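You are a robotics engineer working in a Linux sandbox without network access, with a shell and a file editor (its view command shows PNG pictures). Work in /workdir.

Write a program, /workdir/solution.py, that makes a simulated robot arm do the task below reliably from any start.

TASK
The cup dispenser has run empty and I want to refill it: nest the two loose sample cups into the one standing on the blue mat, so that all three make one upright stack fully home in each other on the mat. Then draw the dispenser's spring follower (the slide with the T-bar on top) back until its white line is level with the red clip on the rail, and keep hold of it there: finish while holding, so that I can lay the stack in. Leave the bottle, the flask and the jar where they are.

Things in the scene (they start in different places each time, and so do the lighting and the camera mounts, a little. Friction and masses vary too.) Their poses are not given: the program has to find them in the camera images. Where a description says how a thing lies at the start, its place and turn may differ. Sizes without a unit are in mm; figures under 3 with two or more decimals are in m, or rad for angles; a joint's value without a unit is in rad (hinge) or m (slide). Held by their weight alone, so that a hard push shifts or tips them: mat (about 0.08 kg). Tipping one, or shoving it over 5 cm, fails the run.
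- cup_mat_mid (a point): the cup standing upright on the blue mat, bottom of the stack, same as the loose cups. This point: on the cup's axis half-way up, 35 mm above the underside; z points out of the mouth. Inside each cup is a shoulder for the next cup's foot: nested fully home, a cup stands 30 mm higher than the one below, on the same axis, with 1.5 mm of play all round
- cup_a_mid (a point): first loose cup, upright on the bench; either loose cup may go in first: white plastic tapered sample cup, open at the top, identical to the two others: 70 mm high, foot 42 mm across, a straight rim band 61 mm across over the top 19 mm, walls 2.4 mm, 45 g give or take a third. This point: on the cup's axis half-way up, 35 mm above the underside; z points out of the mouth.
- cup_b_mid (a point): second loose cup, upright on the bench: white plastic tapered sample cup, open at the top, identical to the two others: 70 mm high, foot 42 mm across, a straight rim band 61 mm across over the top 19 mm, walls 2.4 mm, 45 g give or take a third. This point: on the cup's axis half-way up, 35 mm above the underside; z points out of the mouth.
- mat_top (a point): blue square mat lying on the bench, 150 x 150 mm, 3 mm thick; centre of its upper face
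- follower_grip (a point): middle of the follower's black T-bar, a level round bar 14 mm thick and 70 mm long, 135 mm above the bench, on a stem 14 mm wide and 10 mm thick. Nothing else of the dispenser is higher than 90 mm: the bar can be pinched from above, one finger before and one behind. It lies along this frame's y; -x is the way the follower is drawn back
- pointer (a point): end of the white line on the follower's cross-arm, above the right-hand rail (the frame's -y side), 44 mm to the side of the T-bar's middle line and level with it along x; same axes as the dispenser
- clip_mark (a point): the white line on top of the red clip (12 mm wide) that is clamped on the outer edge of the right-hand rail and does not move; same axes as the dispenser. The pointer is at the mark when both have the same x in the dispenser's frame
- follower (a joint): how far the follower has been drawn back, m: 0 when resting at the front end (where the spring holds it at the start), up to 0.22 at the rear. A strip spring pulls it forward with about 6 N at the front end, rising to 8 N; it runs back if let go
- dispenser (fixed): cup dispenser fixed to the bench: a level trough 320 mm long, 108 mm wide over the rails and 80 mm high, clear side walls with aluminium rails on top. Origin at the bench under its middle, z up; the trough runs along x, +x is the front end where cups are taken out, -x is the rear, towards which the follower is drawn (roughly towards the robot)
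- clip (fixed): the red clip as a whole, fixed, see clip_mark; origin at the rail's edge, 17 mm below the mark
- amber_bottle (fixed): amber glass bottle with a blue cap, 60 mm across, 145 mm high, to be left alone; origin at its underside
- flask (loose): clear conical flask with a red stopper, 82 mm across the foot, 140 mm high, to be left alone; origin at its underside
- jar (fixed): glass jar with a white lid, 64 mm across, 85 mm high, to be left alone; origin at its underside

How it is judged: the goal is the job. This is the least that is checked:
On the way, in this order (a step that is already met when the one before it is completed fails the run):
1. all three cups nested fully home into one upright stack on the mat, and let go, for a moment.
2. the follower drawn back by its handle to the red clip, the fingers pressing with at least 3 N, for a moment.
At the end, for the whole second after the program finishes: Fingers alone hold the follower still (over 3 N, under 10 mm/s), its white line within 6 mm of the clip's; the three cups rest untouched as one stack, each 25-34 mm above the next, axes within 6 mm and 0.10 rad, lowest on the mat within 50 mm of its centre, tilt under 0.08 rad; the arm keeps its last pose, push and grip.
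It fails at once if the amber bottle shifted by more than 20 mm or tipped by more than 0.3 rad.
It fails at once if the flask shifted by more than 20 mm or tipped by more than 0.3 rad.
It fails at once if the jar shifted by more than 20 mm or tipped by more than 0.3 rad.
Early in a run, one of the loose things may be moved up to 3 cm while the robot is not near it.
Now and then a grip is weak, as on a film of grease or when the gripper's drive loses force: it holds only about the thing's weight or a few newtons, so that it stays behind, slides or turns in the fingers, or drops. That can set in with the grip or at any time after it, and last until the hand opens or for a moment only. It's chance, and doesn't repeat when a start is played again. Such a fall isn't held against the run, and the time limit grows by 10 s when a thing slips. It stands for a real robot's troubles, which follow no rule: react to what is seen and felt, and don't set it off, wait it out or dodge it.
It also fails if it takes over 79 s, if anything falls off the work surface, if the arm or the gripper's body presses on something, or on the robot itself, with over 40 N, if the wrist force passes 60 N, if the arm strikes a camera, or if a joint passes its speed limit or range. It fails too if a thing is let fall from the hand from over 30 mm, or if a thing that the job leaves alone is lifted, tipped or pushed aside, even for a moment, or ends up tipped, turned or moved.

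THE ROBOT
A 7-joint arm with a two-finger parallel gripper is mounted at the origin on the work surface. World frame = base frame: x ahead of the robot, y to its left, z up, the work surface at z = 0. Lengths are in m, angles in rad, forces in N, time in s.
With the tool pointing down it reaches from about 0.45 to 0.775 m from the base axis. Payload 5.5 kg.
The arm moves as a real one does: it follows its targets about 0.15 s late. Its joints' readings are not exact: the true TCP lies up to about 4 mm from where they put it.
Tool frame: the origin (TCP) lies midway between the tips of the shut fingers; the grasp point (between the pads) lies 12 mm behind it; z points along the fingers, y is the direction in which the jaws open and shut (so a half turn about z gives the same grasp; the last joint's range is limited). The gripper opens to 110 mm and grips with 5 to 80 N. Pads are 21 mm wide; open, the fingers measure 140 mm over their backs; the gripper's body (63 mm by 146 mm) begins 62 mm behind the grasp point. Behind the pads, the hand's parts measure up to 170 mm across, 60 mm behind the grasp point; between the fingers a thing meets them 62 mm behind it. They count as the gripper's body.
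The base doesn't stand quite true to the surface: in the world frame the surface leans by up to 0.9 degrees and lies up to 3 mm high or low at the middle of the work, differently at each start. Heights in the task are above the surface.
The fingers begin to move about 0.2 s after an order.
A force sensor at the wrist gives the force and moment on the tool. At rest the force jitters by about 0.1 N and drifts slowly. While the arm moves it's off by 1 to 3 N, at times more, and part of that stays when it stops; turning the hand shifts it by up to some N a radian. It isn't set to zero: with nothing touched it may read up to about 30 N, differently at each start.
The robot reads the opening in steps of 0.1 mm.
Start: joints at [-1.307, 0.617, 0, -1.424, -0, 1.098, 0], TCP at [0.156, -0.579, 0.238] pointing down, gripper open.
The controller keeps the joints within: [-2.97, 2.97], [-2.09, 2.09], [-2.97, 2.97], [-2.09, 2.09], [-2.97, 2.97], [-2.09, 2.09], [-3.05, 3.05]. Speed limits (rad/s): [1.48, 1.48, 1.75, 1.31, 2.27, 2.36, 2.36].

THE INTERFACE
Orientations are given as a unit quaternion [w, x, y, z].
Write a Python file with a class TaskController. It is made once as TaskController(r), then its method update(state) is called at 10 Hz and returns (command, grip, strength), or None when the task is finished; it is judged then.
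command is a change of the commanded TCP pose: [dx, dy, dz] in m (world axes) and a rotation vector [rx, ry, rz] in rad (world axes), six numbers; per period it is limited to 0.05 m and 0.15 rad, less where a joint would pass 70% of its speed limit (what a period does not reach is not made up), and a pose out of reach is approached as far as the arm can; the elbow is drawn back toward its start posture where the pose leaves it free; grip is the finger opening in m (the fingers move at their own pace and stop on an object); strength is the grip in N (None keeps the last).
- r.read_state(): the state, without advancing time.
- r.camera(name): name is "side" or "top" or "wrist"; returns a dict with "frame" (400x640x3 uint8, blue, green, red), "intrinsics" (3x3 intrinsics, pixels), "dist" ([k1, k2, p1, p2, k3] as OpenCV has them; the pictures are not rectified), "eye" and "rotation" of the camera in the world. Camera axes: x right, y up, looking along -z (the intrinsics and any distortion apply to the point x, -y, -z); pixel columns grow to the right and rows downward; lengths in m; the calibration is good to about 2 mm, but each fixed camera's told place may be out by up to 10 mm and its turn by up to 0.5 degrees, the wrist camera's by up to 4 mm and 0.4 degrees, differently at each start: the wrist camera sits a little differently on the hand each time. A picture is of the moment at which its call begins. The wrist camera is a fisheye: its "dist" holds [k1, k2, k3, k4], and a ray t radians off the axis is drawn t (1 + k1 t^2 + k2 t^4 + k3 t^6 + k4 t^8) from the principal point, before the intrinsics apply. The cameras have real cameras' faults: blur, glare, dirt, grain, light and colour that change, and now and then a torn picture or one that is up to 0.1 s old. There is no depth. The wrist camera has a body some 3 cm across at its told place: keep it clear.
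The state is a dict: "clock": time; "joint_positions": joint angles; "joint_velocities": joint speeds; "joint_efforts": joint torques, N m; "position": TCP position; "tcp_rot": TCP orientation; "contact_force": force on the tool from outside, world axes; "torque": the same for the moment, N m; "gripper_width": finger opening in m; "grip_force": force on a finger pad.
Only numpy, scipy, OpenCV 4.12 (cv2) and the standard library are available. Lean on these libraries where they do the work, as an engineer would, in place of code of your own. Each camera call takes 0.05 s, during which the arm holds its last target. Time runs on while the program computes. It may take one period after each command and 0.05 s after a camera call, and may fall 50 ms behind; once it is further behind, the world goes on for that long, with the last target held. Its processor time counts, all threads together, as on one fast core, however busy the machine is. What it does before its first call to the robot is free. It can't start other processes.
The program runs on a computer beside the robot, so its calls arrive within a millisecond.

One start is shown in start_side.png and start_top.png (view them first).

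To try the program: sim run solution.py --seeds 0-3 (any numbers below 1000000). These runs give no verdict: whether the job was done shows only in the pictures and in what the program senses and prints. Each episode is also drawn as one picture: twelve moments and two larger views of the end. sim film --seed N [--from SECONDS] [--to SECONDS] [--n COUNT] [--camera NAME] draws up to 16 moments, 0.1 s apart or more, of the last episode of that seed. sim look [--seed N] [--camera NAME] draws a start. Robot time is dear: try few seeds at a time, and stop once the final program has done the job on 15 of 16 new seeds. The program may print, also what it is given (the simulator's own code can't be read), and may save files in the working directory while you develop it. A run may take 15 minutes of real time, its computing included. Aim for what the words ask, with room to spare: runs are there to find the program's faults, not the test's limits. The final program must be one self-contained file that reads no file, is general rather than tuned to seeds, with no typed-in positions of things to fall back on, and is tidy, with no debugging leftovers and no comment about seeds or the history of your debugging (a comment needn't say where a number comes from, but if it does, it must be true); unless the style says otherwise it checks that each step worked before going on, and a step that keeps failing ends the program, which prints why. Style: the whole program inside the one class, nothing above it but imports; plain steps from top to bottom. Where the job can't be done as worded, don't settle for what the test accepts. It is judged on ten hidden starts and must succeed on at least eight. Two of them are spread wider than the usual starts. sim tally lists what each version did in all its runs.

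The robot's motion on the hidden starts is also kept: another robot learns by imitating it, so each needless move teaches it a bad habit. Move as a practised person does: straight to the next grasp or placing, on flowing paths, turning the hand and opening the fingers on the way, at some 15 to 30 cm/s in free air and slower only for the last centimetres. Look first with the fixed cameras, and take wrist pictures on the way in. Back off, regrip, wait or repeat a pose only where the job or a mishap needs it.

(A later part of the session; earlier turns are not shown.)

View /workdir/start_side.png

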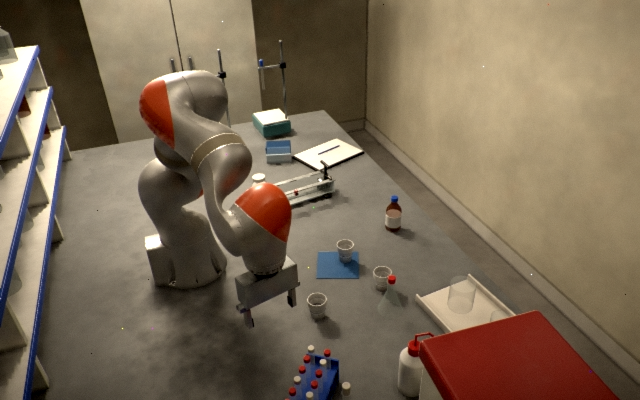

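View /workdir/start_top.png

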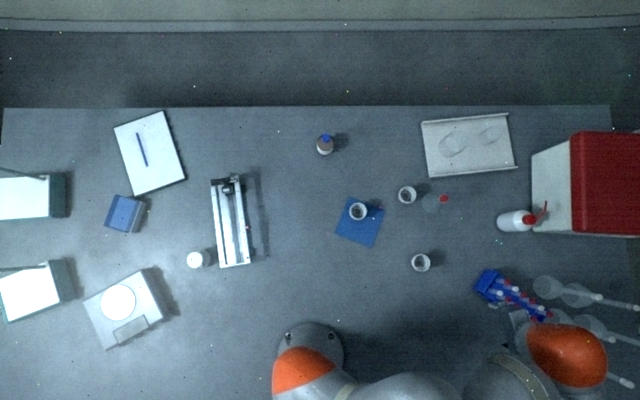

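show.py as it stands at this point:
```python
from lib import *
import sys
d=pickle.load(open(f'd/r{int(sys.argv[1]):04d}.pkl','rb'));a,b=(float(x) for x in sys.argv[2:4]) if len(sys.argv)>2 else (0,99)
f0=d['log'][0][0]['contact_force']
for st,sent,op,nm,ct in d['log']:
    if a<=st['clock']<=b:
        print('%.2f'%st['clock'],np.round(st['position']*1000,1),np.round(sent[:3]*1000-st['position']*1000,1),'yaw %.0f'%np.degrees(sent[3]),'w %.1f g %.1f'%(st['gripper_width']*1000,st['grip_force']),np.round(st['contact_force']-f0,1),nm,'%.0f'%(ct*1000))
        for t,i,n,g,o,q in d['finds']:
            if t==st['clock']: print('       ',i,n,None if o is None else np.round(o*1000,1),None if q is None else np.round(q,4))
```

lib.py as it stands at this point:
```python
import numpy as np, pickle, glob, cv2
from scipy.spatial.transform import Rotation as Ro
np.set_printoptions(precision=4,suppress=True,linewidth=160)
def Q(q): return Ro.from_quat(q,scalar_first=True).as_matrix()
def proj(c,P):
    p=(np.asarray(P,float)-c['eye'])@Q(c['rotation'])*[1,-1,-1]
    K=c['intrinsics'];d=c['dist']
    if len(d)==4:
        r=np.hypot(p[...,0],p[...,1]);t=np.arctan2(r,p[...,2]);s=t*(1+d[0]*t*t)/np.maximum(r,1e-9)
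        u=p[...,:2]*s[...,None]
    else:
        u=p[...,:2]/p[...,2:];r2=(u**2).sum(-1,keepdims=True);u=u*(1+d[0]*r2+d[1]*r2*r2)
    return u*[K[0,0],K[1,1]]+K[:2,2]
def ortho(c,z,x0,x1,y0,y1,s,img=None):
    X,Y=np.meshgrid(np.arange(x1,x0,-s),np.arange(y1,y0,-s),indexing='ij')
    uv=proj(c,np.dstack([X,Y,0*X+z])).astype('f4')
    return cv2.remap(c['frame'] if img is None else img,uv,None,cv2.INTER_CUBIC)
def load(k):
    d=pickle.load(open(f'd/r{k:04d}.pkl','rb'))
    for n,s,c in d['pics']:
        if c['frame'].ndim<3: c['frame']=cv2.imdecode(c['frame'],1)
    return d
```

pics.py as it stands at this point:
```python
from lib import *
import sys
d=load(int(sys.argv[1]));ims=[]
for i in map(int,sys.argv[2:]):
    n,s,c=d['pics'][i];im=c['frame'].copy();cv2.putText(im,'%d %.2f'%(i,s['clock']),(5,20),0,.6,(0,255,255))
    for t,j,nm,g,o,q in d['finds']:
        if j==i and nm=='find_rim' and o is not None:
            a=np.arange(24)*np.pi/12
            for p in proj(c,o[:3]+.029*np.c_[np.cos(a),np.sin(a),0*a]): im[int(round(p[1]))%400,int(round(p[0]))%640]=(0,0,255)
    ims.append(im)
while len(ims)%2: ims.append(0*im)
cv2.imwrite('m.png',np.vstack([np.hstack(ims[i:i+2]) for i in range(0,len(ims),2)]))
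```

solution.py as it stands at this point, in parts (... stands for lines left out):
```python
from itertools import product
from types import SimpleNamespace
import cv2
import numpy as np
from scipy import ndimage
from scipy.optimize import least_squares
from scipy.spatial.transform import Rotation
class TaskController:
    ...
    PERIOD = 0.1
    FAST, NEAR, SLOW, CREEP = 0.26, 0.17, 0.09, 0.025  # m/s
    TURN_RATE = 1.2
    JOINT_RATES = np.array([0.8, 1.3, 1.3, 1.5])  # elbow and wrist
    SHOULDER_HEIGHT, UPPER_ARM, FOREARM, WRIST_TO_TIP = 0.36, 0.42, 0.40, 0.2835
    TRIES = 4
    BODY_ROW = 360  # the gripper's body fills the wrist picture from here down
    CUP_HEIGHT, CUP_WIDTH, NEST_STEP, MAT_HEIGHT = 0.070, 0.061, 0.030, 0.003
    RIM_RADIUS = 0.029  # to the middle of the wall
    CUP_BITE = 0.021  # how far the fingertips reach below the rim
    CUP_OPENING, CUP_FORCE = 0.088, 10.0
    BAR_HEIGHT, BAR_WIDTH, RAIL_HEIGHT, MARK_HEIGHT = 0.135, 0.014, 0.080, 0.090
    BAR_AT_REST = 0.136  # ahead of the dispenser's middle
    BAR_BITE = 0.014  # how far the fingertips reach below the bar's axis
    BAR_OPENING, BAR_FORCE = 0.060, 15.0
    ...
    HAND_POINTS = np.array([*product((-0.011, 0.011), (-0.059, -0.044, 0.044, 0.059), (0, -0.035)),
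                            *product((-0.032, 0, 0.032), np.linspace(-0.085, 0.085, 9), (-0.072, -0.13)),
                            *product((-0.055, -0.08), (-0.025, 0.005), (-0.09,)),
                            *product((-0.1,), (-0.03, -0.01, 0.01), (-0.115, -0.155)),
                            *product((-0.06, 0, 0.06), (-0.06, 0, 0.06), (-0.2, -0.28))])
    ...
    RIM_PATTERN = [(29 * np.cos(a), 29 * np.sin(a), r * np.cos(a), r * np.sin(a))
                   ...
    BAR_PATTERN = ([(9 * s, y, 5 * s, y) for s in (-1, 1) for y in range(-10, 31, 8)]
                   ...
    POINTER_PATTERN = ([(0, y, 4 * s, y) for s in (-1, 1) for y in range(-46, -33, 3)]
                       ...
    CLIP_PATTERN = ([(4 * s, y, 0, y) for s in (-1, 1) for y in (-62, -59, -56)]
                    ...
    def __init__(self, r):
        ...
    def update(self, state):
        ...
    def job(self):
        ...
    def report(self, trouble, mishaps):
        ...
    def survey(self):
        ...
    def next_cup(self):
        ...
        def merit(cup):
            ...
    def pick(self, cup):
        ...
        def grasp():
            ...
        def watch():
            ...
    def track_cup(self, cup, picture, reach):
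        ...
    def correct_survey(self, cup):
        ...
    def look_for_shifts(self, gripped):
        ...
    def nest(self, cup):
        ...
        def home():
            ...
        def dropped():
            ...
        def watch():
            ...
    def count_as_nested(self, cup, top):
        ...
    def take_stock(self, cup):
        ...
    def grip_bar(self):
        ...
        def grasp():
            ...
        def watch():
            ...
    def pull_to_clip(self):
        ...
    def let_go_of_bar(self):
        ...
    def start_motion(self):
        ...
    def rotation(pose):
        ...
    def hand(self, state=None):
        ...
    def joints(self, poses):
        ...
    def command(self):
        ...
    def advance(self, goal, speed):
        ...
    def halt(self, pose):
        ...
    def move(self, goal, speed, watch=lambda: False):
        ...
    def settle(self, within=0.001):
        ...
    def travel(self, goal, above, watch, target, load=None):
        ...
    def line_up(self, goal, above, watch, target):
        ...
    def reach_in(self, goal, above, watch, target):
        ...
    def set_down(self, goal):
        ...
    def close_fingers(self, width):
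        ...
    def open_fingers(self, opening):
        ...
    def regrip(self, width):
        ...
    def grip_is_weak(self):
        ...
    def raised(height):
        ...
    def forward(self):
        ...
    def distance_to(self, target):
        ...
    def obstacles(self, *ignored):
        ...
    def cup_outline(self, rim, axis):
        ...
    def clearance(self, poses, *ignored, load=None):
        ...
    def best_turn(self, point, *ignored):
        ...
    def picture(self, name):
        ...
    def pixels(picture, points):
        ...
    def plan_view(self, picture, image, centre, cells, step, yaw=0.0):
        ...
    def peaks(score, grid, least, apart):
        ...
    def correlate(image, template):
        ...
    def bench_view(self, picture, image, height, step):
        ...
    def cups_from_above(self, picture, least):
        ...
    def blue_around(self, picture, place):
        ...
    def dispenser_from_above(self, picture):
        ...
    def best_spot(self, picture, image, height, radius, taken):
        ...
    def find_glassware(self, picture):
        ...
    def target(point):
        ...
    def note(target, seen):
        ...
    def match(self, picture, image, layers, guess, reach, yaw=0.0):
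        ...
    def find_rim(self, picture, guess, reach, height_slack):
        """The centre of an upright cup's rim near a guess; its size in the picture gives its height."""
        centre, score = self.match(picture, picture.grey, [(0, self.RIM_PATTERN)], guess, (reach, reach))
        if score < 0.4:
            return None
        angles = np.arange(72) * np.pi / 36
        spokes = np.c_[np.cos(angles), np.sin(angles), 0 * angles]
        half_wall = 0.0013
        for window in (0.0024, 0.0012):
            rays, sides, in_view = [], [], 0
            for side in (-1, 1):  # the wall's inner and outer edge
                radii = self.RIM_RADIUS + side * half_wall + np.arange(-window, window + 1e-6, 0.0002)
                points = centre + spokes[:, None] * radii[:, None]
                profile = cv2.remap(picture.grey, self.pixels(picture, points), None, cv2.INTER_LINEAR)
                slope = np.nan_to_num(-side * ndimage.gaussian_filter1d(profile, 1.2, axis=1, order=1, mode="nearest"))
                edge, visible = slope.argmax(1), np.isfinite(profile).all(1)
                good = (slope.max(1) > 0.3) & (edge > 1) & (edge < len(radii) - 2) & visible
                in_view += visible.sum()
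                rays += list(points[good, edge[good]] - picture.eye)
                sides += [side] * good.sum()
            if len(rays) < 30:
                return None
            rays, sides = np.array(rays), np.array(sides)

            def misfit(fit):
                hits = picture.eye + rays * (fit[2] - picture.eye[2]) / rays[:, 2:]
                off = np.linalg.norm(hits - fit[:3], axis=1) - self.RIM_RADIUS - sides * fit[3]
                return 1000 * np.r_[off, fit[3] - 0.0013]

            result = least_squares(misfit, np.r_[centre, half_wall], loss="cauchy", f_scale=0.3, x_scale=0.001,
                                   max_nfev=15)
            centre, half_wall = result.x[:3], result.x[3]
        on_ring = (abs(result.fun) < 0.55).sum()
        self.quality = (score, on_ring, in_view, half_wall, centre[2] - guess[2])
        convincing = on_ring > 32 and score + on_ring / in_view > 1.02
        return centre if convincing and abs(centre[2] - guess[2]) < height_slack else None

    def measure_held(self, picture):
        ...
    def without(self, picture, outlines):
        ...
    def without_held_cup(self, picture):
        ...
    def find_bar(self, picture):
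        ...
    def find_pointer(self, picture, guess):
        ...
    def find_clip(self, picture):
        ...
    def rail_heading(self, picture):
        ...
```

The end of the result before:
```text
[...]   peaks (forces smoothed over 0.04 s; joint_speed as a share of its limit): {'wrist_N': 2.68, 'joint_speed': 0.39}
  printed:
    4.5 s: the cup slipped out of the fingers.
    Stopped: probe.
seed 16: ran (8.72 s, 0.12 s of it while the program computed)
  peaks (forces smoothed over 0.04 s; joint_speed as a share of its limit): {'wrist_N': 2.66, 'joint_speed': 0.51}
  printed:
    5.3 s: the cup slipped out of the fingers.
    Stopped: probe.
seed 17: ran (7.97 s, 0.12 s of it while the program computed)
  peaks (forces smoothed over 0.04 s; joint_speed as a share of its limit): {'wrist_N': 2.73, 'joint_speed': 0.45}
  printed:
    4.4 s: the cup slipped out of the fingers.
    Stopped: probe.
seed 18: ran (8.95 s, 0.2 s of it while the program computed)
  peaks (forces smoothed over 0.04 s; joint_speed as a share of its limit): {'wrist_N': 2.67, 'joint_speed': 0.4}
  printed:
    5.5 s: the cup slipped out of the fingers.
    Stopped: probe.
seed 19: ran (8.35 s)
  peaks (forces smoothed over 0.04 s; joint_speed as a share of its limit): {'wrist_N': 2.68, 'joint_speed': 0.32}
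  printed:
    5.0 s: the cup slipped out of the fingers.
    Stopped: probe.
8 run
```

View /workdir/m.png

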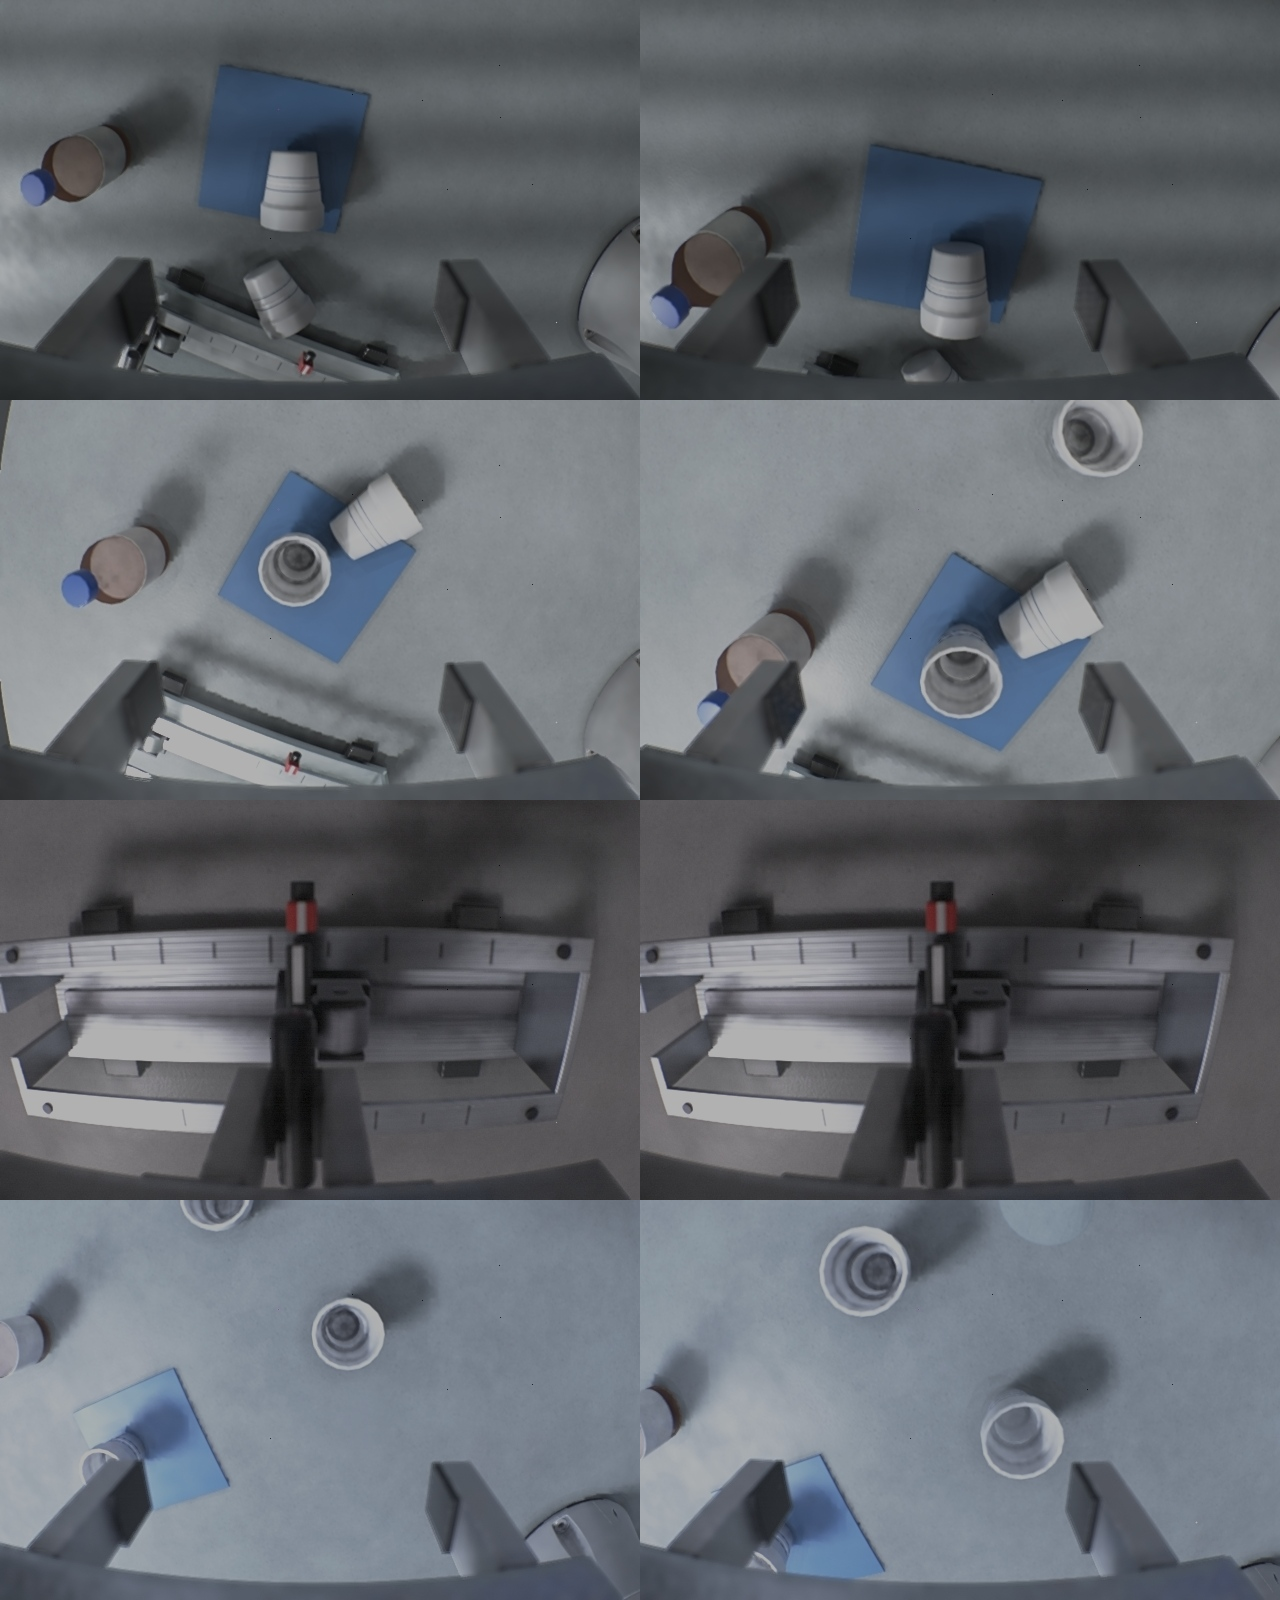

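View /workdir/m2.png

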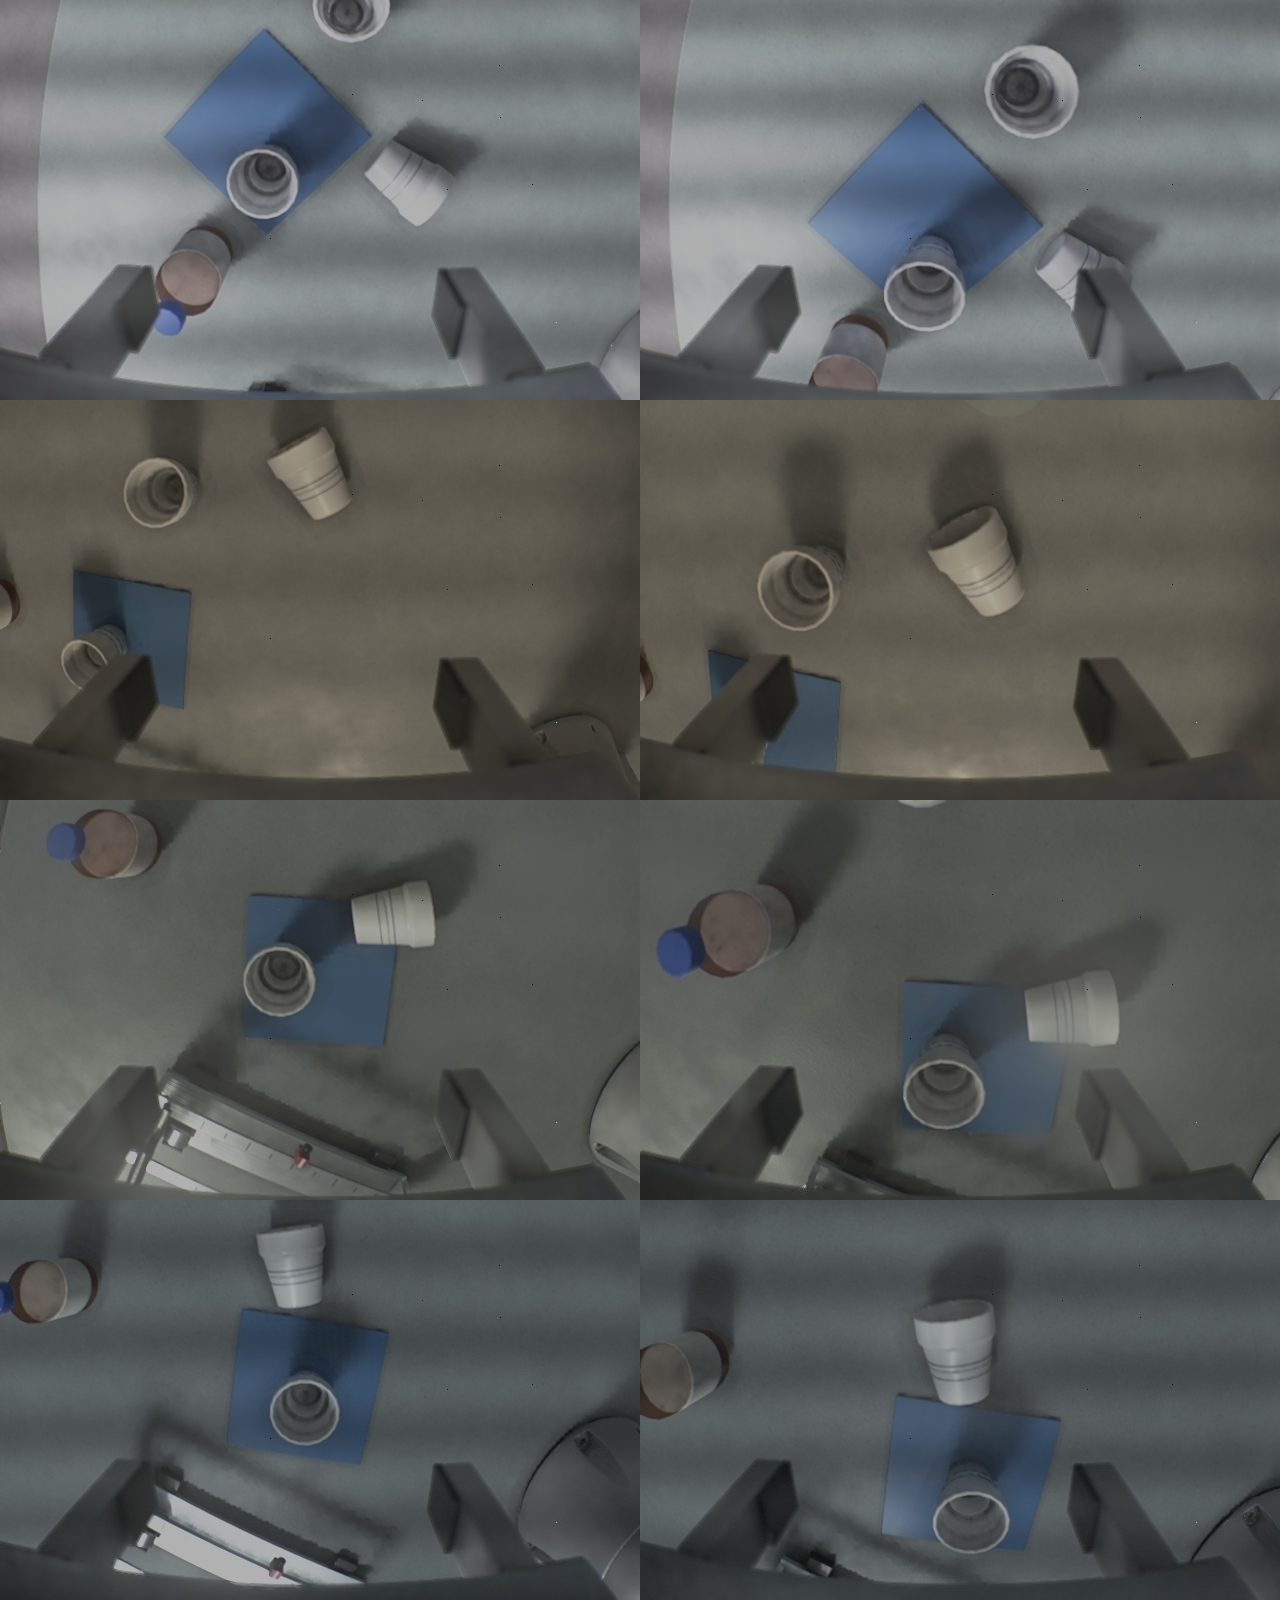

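```bash
cd /workdir; python3 show.py 14 3 6 | cut -c1-130; python3 show.py 14 10 14.2 | grep -v travel| cut -c1-130;python3 show.py 5 11 15 | grep -A2 'nest/line_up'| cut -c1-130
cat > ly.py <<'E'
from lib import *
import time
from solution import TaskController as T
class R:
    def read_state(s): return s.st
    def camera(s,n): return s.c
r=R();t=T(r);t.lead=np.array([0,0,0,2,0.])
def loadk(k):
    d=pickle.load(open(f'keep/r{k:04d}.pkl','rb'))
    for n,s,c in d['pics']: c['frame']=cv2.imdecode(c['frame'],1)
    return d
if __name__=='__main__':
  hw=lambda x:np.interp(x,[-35,15,17,35],[21,27,30.5,30.5])
  P=[(x,s*(hw(x)-4),x,s*(hw(x)+4)) for x in range(-30,31,6) for s in(-1,1)]+[(s*29,y,s*42,y) for s in(-1,1) for y in range(-15,16,5)]
  rows=[]
  for k in (12,13,16,17,18,19):
    d=loadk(k);row=[]
    for i in(-2,-1):
        _,r.st,r.c=d['pics'][i];p=t.picture('wrist')
        res=[(t.match(p,p.grey,[(0,P)],np.r_[p.hand[:2],.03],(.17,.17),h),h) for h in np.radians(np.arange(0,360,12))]
        (c,s),h=max(res,key=lambda a:a[0][1]);print(k,c,s,h)
        for z in(.03,.052):
            v=t.plan_view(p,p.colour,np.r_[c[:2],z],(150,130),1/3000,h)[0];v[::30,128:133]=(0,255,255);v[148:153,10::30]=(0,255,255);row.append(v)
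    rows.append(np.hstack(row))
  cv2.imwrite('m.png',np.vstack(rows).astype('u1'))
E
python3 ly.py
```

View /workdir/m.png

```text
3.05 [ 348.1 -247.2   55.9] [-0.  -0.  -5.4] yaw 105 w 88.1 g 0.0 [-1.1 -0.4 -1.6] pick/close_fingers 59
3.20 [ 348.  -247.2   51.4] [ 0.  -0.  -0.9] yaw 105 w 88.1 g 0.0 [ 0.2  0.3 -0.6] pick/close_fingers 1
3.30 [ 348.  -247.2   50.8] [ 0.  -0.  -0.3] yaw 105 w 88.1 g 0.0 [0.2 0.2 0.1] pick/close_fingers 0
3.40 [ 348.1 -247.2   50.6] [-0.  -0.  -0.1] yaw 105 w 62.0 g 0.0 [-0.   0.3  0.1] pick/close_fingers 1
3.50 [ 348.1 -247.2   50.6] [-0.   0.   4.2] yaw 105 w 59.4 g 10.0 [-0.7  0.5  3.7] nest/travel/move 0
3.60 [ 348.  -247.2   51. ] [ 0.  -0.  12.3] yaw 105 w 59.4 g 5.6 [-0.4  0.2 -0.9] nest/travel/move 1
3.70 [ 348.  -247.2   54.1] [ 0.1 -0.  -3.6] yaw 105 w 59.4 g 2.2 [-0.4  0.5 -1.8] nest/settle 0
3.80 [ 348.2 -247.3   58.2] [-0.1  0.1 -7.7] yaw 105 w 59.4 g 2.2 [ 0.3 -0.   2.6] nest/settle 1
3.90 [ 348.2 -247.3   54.3] [-0.1  0.1 -3.8] yaw 105 w 59.4 g 2.2 [ 0.5  0.9 -0.5] nest/settle 1
4.00 [ 348.1 -247.2   51.6] [-0.  -0.  -1.1] yaw 105 w 59.4 g 2.2 [ 0.3  0.5 -0.2] nest/regrip/open_fingers 0
4.10 [ 348.1 -247.2   50.8] [-0.  -0.  -0.3] yaw 105 w 59.4 g 2.2 [0.2 0.4 0.2] nest/regrip/open_fingers 0
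4.20 [ 348.1 -247.2   50.6] [-0.  -0.  -0.1] yaw 105 w 59.4 g 2.2 [-0.2  0.2  0.2] nest/regrip/open_fingers 0
4.30 [ 348.1 -247.2   50.5] [-0.  0. -0.] yaw 105 w 76.6 g 0.0 [-0.1  0.2 -0.1] nest/regrip/close_fingers 0
4.40 [ 348.1 -247.2   50.5] [-0. -0. -0.] yaw 105 w 71.1 g 0.0 [-0.1  0.1  0.1] nest/regrip/close_fingers 0
4.50 [ 348.1 -247.2   50.5] [-0. -0. -0.] yaw 105 w 70.1 g 0.0 [0.  0.2 0.4] nest/regrip/close_fingers 0
4.60 [ 348.1 -247.2   50.5] [-0.  0. -0.] yaw 105 w 59.4 g 10.0 [-0.4  0.1  0.7] nest/regrip/close_fingers 0
4.70 [ 348.1 -247.2   50.5] [-0.  -0.   4.2] yaw 105 w 59.4 g 10.0 [-0.1  0.2  0.8] nest/travel/move 3
4.80 [ 348.  -247.2   51. ] [ 0.  -0.  12.3] yaw 105 w 59.4 g 10.0 [-0.4  0.7 -1. ] nest/travel/move 0
4.90 [ 348.  -247.2   54.1] [ 0.1 -0.  20.4] yaw 105 w 59.4 g 10.0 [-0.7  0.4 -1.2] nest/travel/move 0
5.00 [ 348.  -247.2   60.8] [ 3.6  5.1 26.9] yaw 105 w 59.4 g 10.0 [-1.  -0.2 -1.6] nest/travel/move 2
5.10 [ 348.5 -246.7   70.6] [10.3 14.7 28. ] yaw 105 w 59.4 g 10.0 [ 1.2 -1.2 -0.5] nest/travel/move 1
5.20 [ 351.1 -243.1   82.4] [18.3 26.4 24.8] yaw 105 w 59.4 g 10.0 [-1.4 -1.8  0.3] nest/travel/move 1
5.30 [ 357.  -234.9   93.5] [26.6 38.6 21.4] yaw 105 w 59.4 g 10.0 [-2.1 -1.5 -1.7] nest/travel/move 0
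5.40 [ 366.3 -221.8  103.1] [31.5 45.8 19.7] yaw 105 w 59.4 g 10.0 [-1.1 -2.3 -0.8] nest/travel/move 1
5.50 [ 378.8 -204.3  111.4] [33.2 48.5 19.1] yaw 105 w 59.4 g 10.0 [-2.1  0.3 -0.4] nest/travel/move 0
5.60 [ 392.6 -184.8  119.4] [33.7 49.4 19. ] yaw 105 w 59.4 g 10.0 [ 1.7 -1.5 -1.1] nest/travel/move 1
5.70 [ 406.7 -164.7  127.2] [33.8 49.6 19. ] yaw 105 w 59.4 g 10.0 [-1.  -0.5 -0.3] nest/travel/move 0
5.80 [ 420.8 -144.5  135. ] [33.9 49.7 19. ] yaw 105 w 59.4 g 10.0 [-0.7 -0.5  0.2] nest/travel/move 0
5.90 [ 435.1 -124.1  142.8] [32.6 47.9 18.3] yaw 105 w 59.4 g 10.0 [-0.1  1.2 -2.9] nest/travel/move 0
6.00 [ 449.1 -104.   150.5] [28.  41.3 15.7] yaw 105 w 59.4 g 10.0 [-0.9 -0.1 -0.7] nest/line_up 0
10.00 [ 515.2 -212.3   98. ] [ -0.2   0.5 -28.4] yaw 105 w 88.1 g 0.0 [ 0.3 -0.6  0.1] pick/reach_in 1
10.10 [ 515.2 -212.1   85.9] [ -0.2   0.3 -26.6] yaw 105 w 88.1 g 0.0 [ 1.1 -0.4 -0.2] pick/reach_in 0
10.20 [ 515.1 -211.9   74.5] [ -0.1   0.2 -21.3] yaw 105 w 88.1 g 0.0 [-0.4  1.7 -1.4] pick/reach_in 0
10.30 [ 515.1 -211.8   64.3] [ -0.1   0.1 -12.9] yaw 105 w 88.1 g 0.0 [ 0.4  0.8 -1.1] pick/reach_in 0
10.40 [ 515.  -211.7   56.9] [ 0.  -0.  -5.5] yaw 105 w 88.1 g 0.0 [-0.2 -0.4 -0.5] pick/close_fingers 0
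10.50 [ 514.9 -211.7   53.2] [ 0.1 -0.  -1.8] yaw 105 w 88.1 g 0.0 [-0.3 -0.  -0.5] pick/close_fingers 1
10.60 [ 515.  -211.7   51.9] [ 0.  -0.  -0.5] yaw 105 w 88.1 g 0.0 [ 0.1 -0.2  0.1] pick/close_fingers 0
10.70 [ 515.  -211.7   51.6] [-0.   0.  -0.1] yaw 105 w 62.0 g 0.0 [0.1 0.  0.1] pick/close_fingers 0
12.00 [ 496.2 -103.1  184. ] [-8.1 41.5 23.4] yaw 105 w 59.4 g 10.0 [-0.6  0.1  1.6] nest/line_up 1
12.10 [492.7 -83.9 196.3] [-5.8 30.2  8.1] yaw 105 w 59.4 g 10.0 [-1.1  0.6  0.9] nest/line_up 90
        22 find_rim None [  0.4672  56.     102.       0.0017   0.0005]
        22 find_rim [490.3 -81.7 212.1] [  0.5012  60.     105.       0.0013   0.0038]
        22 find_rim None None
12.25 [489.1 -65.  205.1] [ -2.   13.6 -10.8] yaw 105 w 59.4 g 4.9 [-0.7  1.8  0.8] nest/line_up 40
        23 find_rim [486.6 -62.8 220. ] [  0.6018  55.     107.       0.0013  -0.0009]
        23 find_rim [486.5 -50.7 106.9] [ 0.9901 56.     61.      0.0016  0.0018]
12.40 [487.5 -55.7 203.6] [ -0.2   4.4 -21.6] yaw 105 w 59.4 g 10.0 [-0.9  0.8  0.4] nest/line_up 49
        24 find_rim [487.  -56.2 219.9] [  0.5483  57.     111.       0.0014   0.0013]
        24 find_rim [486.7 -50.4 106.3] [ 0.9429 65.     72.      0.0016  0.0003]
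12.55 [487.3 -52.2 195.1] [  0.3   1.1 -23.3] yaw 105 w 59.4 g 10.0 [ 0.8 -0.2 -0.4] nest/set_down 0
12.65 [487.4 -51.5 186.1] [  0.1   0.8 -22.5] yaw 105 w 59.4 g 10.0 [-0.3 -0.5  0.4] nest/set_down 0
12.75 [487.5 -51.2 176.3] [ -0.5   1.2 -19.7] yaw 105 w 59.4 g 10.0 [ 1.5  0.6 -1.2] nest/set_down 2
12.85 [487.5 -50.8 167.5] [ -0.5   0.8 -19.9] yaw 105 w 59.4 g 10.0 [ 1.4  0.7 -0.2] nest/set_down 0
12.95 [487.2 -50.3 159.6] [ -0.2   0.3 -21. ] yaw 105 w 59.4 g 10.0 [-0.4  0.2  0.7] nest/set_down 2
13.05 [487.1 -50.1 151.1] [ -0.1   0.1 -19.9] yaw 105 w 59.4 g 10.0 [-0.9  0.3 -1.5] nest/set_down 0
13.15 [487.1 -50.  142.5] [ -0.1   0.  -17. ] yaw 105 w 59.4 g 10.0 [ 0.3  1.2 -0.2] nest/set_down 1
13.25 [487.  -50.  134.7] [ -0.    0.  -13.4] yaw 105 w 59.4 g 10.0 [ 0.3  0.7 -0.6] nest/set_down 1
13.35 [487.  -50.  128.3] [ 0.  -0.  -9.5] yaw 105 w 59.4 g 10.0 [-0.1 -0.3 -1.3] nest/set_down 0
13.45 [487.  -50.  123.6] [ 0.  -0.  -6.8] yaw 105 w 59.4 g 10.0 [-0.1 -1.1 -0.3] nest/set_down 0
13.55 [487.  -50.  120.2] [ 0. -0. -5.] yaw 105 w 59.4 g 10.0 [ 0.4 -0.1 -0.8] nest/set_down 0
13.65 [487.1 -50.  117.9] [0. 0. 0.] yaw 105 w 59.4 g 10.0 [-0.3  1.9 17.9] nest/open_fingers 0
13.75 [487.3 -49.9 116.9] [-0.2 -0.   1. ] yaw 105 w 59.4 g 10.0 [-3.   1.3 20.4] nest/open_fingers 1
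13.85 [487.1 -50.  117.2] [-0.  -0.   0.6] yaw 105 w 59.4 g 10.0 [-0.  -0.3 -0.5] nest/open_fingers 0
        25 find_rim [485.9 -49.6 134. ] [  0.6928  77.     108.       0.0016  -0.0023]
12 [ 0.5277 -0.0159  0.03  ] 0.9873199462890625 1.8849555921538759
12 [ 0.5247 -0.0118  0.03  ] 0.9727458953857422 1.8849555921538759
13 [ 0.5011 -0.1337  0.03  ] 0.9999989403618706 3.9793506945470716
13 [ 0.5014 -0.1312  0.03  ] 0.9999766879611545 3.9793506945470716
16 [ 0.5376 -0.1518  0.03  ] 0.9853127797444662 2.722713633111154
16 [ 0.5682 -0.1705  0.03  ] 0.8330562909444174 5.8643062867009474
17 [ 0.4465 -0.3104  0.03  ] 0.9999189376831055 5.445427266222308
17 [ 0.4434 -0.3065  0.03  ] 0.9978695975409614 5.445427266222308
18 [ 0.4871 -0.1274  0.03  ] 0.9999638663397895 3.5604716740684323
18 [ 0.4866 -0.1263  0.03  ] 0.9839405483669705 3.5604716740684323
19 [ 0.4644 -0.166   0.03  ] 0.9996511671278212 5.026548245743669
19 [ 0.463  -0.1605  0.03  ] 0.9981451034545898 5.026548245743669
```

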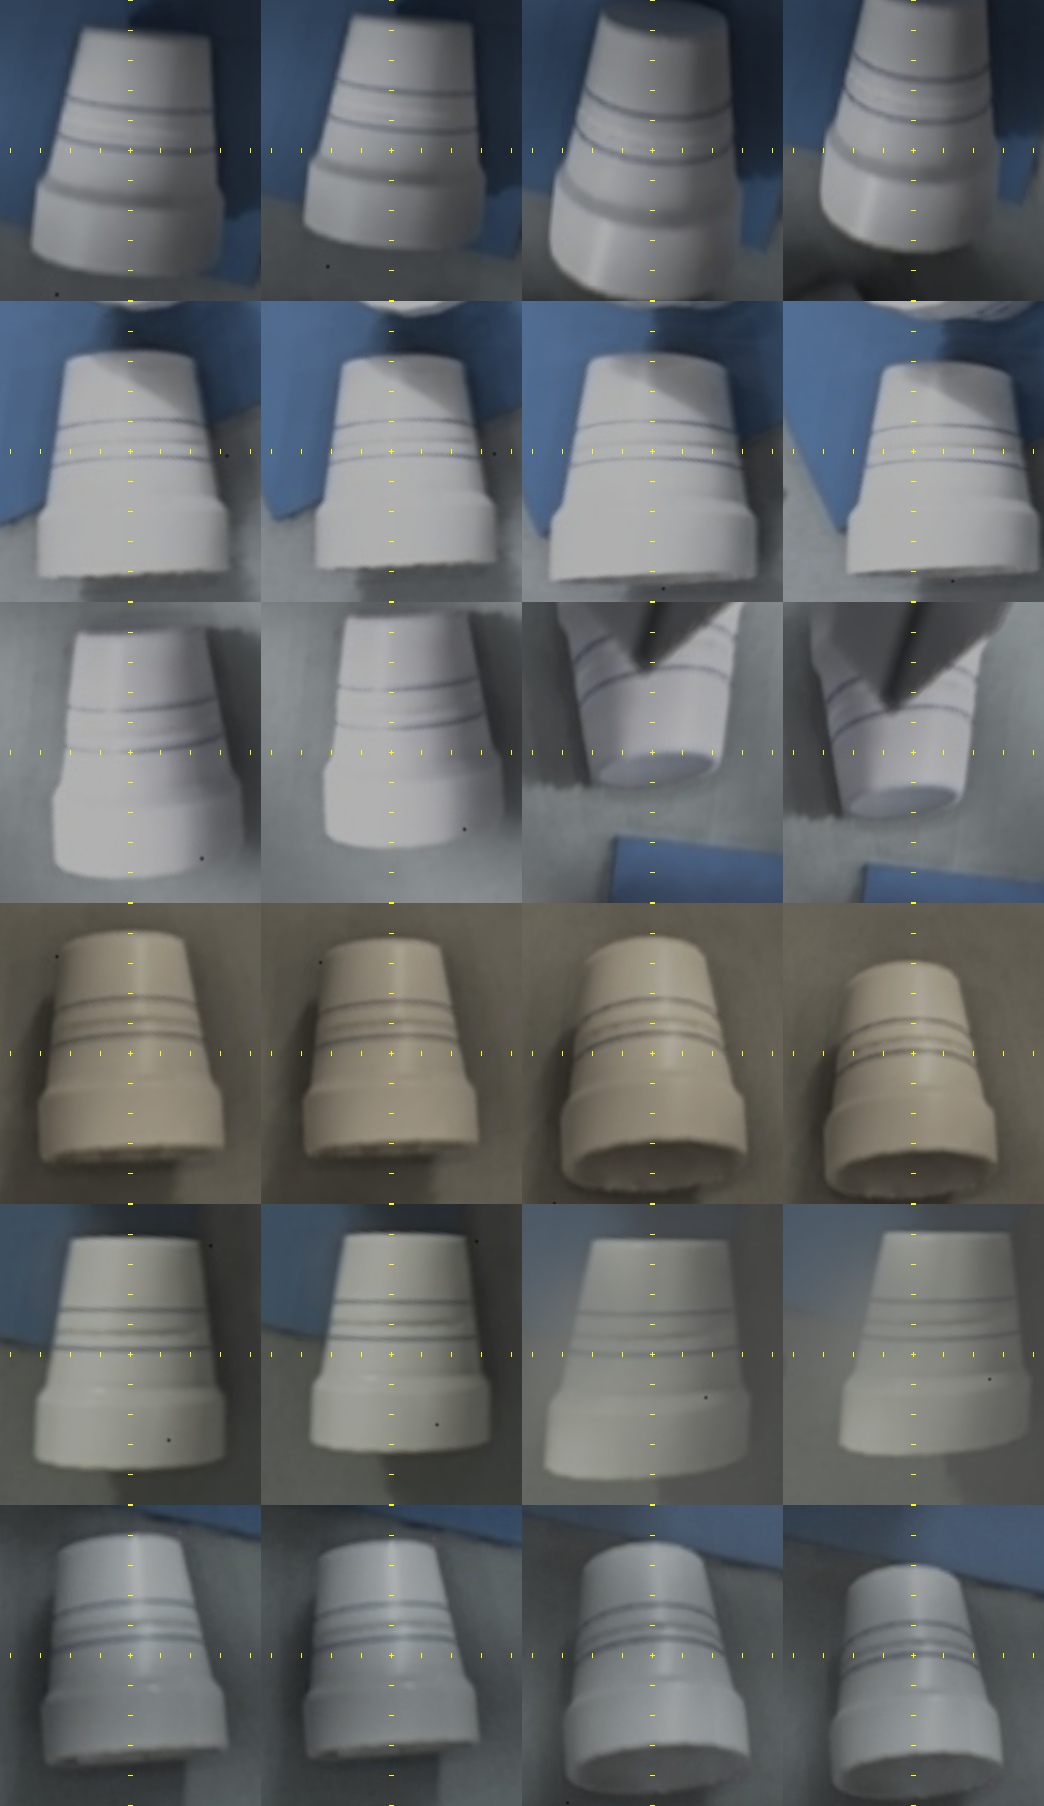

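```bash
cd /workdir; python3 - <<'E'
s=open('solution.py').read()
s=s.replace('''                hits = picture.eye + rays * (fit[2] - picture.eye[2]) / rays[:, 2:]''','''                normal = np.array([0, 0, 1]) + fit[4] * np.array([np.cos(picture.hand[3]), np.sin(picture.hand[3]), 0])
                hits = picture.eye + rays * (((fit[:3] - picture.eye) @ normal) / (rays @ normal))[:, None]''').replace("np.r_[centre, half_wall], loss","np.r_[centre, half_wall, 0], loss").replace("x_scale=0.001,","x_scale=[.001]*4+[.03],").replace("half_wall, centre[2] - guess[2])","half_wall, result.x[4])")
open('tilt.py','w').write(s)
E
cat > tt.py <<'E'
from lib import *
from tilt import TaskController as T
class R:
    def read_state(s): return s.st
    def camera(s,n): return s.c
r=R();t=T(r);t.lead=np.array([0,0,0,2,0.])
for k in (5,6,7,8,9,10,14):
    d=load(k)
    for i,(n,st,c) in enumerate(d['pics']):
        if n=='wrist' and .055<st['gripper_width']<.063 and st['grip_force']>0:
            r.st,r.c=st,c;p=t.picture(n);t.quality=None;o=t.find_rim(p,p.hand[:3]+[0,0,.02],.007,.01)
            print(k,i,None if o is None else t.rotation(p.hand).inv().apply(o-p.hand[:3])*1000,t.quality and (np.round(t.quality[:3],2),round(np.degrees(t.quality[4]),1)))
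E
python3 tt.py; python3 pics.py 14 10 11 22 24
```

View /workdir/m.png

```text
5 9 [ -2.0834  -0.1848 -23.3852] (array([  0.55,  62.  , 102.  ]), np.float64(3.3))
5 10 [ -1.822   -0.1312 -22.9514] (array([  0.55,  60.  , 103.  ]), np.float64(3.0))
5 11 [ -2.1501  -0.1315 -23.3946] (array([  0.55,  63.  , 103.  ]), np.float64(3.3))
5 12 [ -2.0095  -0.2036 -23.3152] (array([  0.55,  63.  , 103.  ]), np.float64(3.1))
5 13 [ -2.4251  -0.3593 -23.9374] (array([  0.54,  59.  , 103.  ]), np.float64(3.6))
5 22 [ -2.0377   0.2856 -23.3884] (array([  0.6,  62. , 103. ]), np.float64(-1.8))
5 23 [ -2.2767   0.2755 -23.7122] (array([  0.58,  61.  , 103.  ]), np.float64(-0.7))
5 24 [ -2.5441   0.1685 -23.5671] (array([  0.57,  62.  , 104.  ]), np.float64(0.6))
6 10 [  0.1524  -1.6515 -20.5285] (array([  0.83,  81.  , 103.  ]), np.float64(-2.4))
6 11 [ -0.3861  -1.7072 -21.1804] (array([  0.83,  78.  , 103.  ]), np.float64(-1.2))
6 12 [  0.578   -1.6807 -19.8394] (array([  0.83,  83.  , 103.  ]), np.float64(-3.7))
6 13 [  0.3767  -1.6511 -20.1154] (array([  0.83,  84.  , 103.  ]), np.float64(-3.0))
6 22 [  0.7092  -1.5899 -19.0129] (array([  0.83,  80.  , 104.  ]), np.float64(-2.6))
6 23 [  0.4997  -1.7322 -19.1986] (array([  0.83,  76.  , 104.  ]), np.float64(-2.1))
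7 10 [ -0.3958   0.8363 -21.1051] (array([  0.94,  97.  , 103.  ]), np.float64(-1.3))
7 11 [ -0.4752   0.8254 -21.2145] (array([  0.91,  98.  , 103.  ]), np.float64(-1.2))
7 12 [ -0.4327   0.8392 -21.1017] (array([  0.91,  97.  , 103.  ]), np.float64(-1.2))
7 13 [ -0.4701   0.8478 -21.1615] (array([  0.94,  97.  , 103.  ]), np.float64(-1.1))
7 36 [  0.1136   0.9058 -19.8968] (array([  0.98, 101.  , 104.  ]), np.float64(-1.8))
7 37 [  0.132    0.9146 -19.8025] (array([  0.95,  97.  , 104.  ]), np.float64(-1.7))
7 38 [  0.0747   0.8963 -19.8431] (array([  0.95,  96.  , 104.  ]), np.float64(-1.6))
7 39 [  0.0122   0.9141 -19.8876] (array([  0.95,  98.  , 104.  ]), np.float64(-1.5))
8 10 [  0.2441   1.3178 -20.4141] (array([  0.96,  99.  , 103.  ]), np.float64(-1.7))
8 11 [  0.3558   1.3612 -20.2797] (array([  0.97, 102.  , 103.  ]), np.float64(-1.9))
8 12 [  0.2332   1.3582 -20.4111] (array([  0.97,  98.  , 103.  ]), np.float64(-1.5))
8 23 [  0.1891   1.0582 -20.7026] (array([  0.89,  91.  , 102.  ]), np.float64(-1.1))
8 24 [  0.1807   1.0982 -20.6718] (array([  0.89,  87.  , 102.  ]), np.float64(-1.2))
9 9 [  0.919   -0.8285 -20.6176] (array([  0.67,  72.  , 101.  ]), np.float64(-0.1))
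9 10 [  1.2224  -0.8636 -20.2779] (array([  0.64,  67.  , 101.  ]), np.float64(-1.2))
9 11 [  1.0582  -0.8319 -20.4024] (array([  0.63,  60.  , 101.  ]), np.float64(-0.9))
9 12 [  1.2338  -0.8211 -20.2841] (array([  0.64,  63.  , 101.  ]), np.float64(-1.0))
9 13 [  1.2825  -0.853  -20.1117] (array([  0.65,  64.  , 101.  ]), np.float64(-1.4))
9 14 [  0.9995  -0.8337 -20.5355] (array([  0.66,  66.  , 101.  ]), np.float64(-0.4))
9 25 [  1.0936  -1.5204 -19.5915] (array([  0.77,  77.  , 103.  ]), np.float64(-1.7))
9 26 [  1.0596  -1.4468 -19.5932] (array([  0.75,  77.  , 103.  ]), np.float64(-1.5))
9 27 [  1.1753  -1.4482 -19.4664] (array([  0.76,  74.  , 103.  ]), np.float64(-1.9))
10 10 [ -0.0087   2.4381 -20.6558] (array([  1., 102., 102.]), np.float64(-1.6))
10 11 [ -0.0613   2.4033 -20.7058] (array([  1., 103., 103.]), np.float64(-1.6))
10 12 [ -0.0227   2.4363 -20.6542] (array([  1., 102., 103.]), np.float64(-1.5))
10 13 [ -0.0593   2.4111 -20.6972] (array([  1., 102., 103.]), np.float64(-1.5))
10 22 [ -0.0308   2.3848 -19.3711] (array([  0.91,  97.  , 106.  ]), np.float64(-1.4))
10 23 [ -0.0212   2.3314 -19.2911] (array([  0.93,  96.  , 106.  ]), np.float64(-1.3))
14 10 None (array([  0.5,  52. , 102. ]), np.float64(-3.4))
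14 11 [  3.7781  -1.533  -15.9138] (array([  0.51,  59.  , 101.  ]), np.float64(-4.3))
14 12 [  0.26    -0.7624 -20.9365] (array([  0.53,  61.  , 102.  ]), np.float64(-1.6))
14 22 [  0.9975  -0.6902 -19.3764] (array([  0.53,  57.  , 103.  ]), np.float64(-3.3))
14 23 [  0.1809  -0.7002 -19.3685] (array([  0.47,  65.  , 104.  ]), np.float64(-1.3))
14 24 None (array([  0.41,  61.  , 110.  ]), np.float64(1.6))
```

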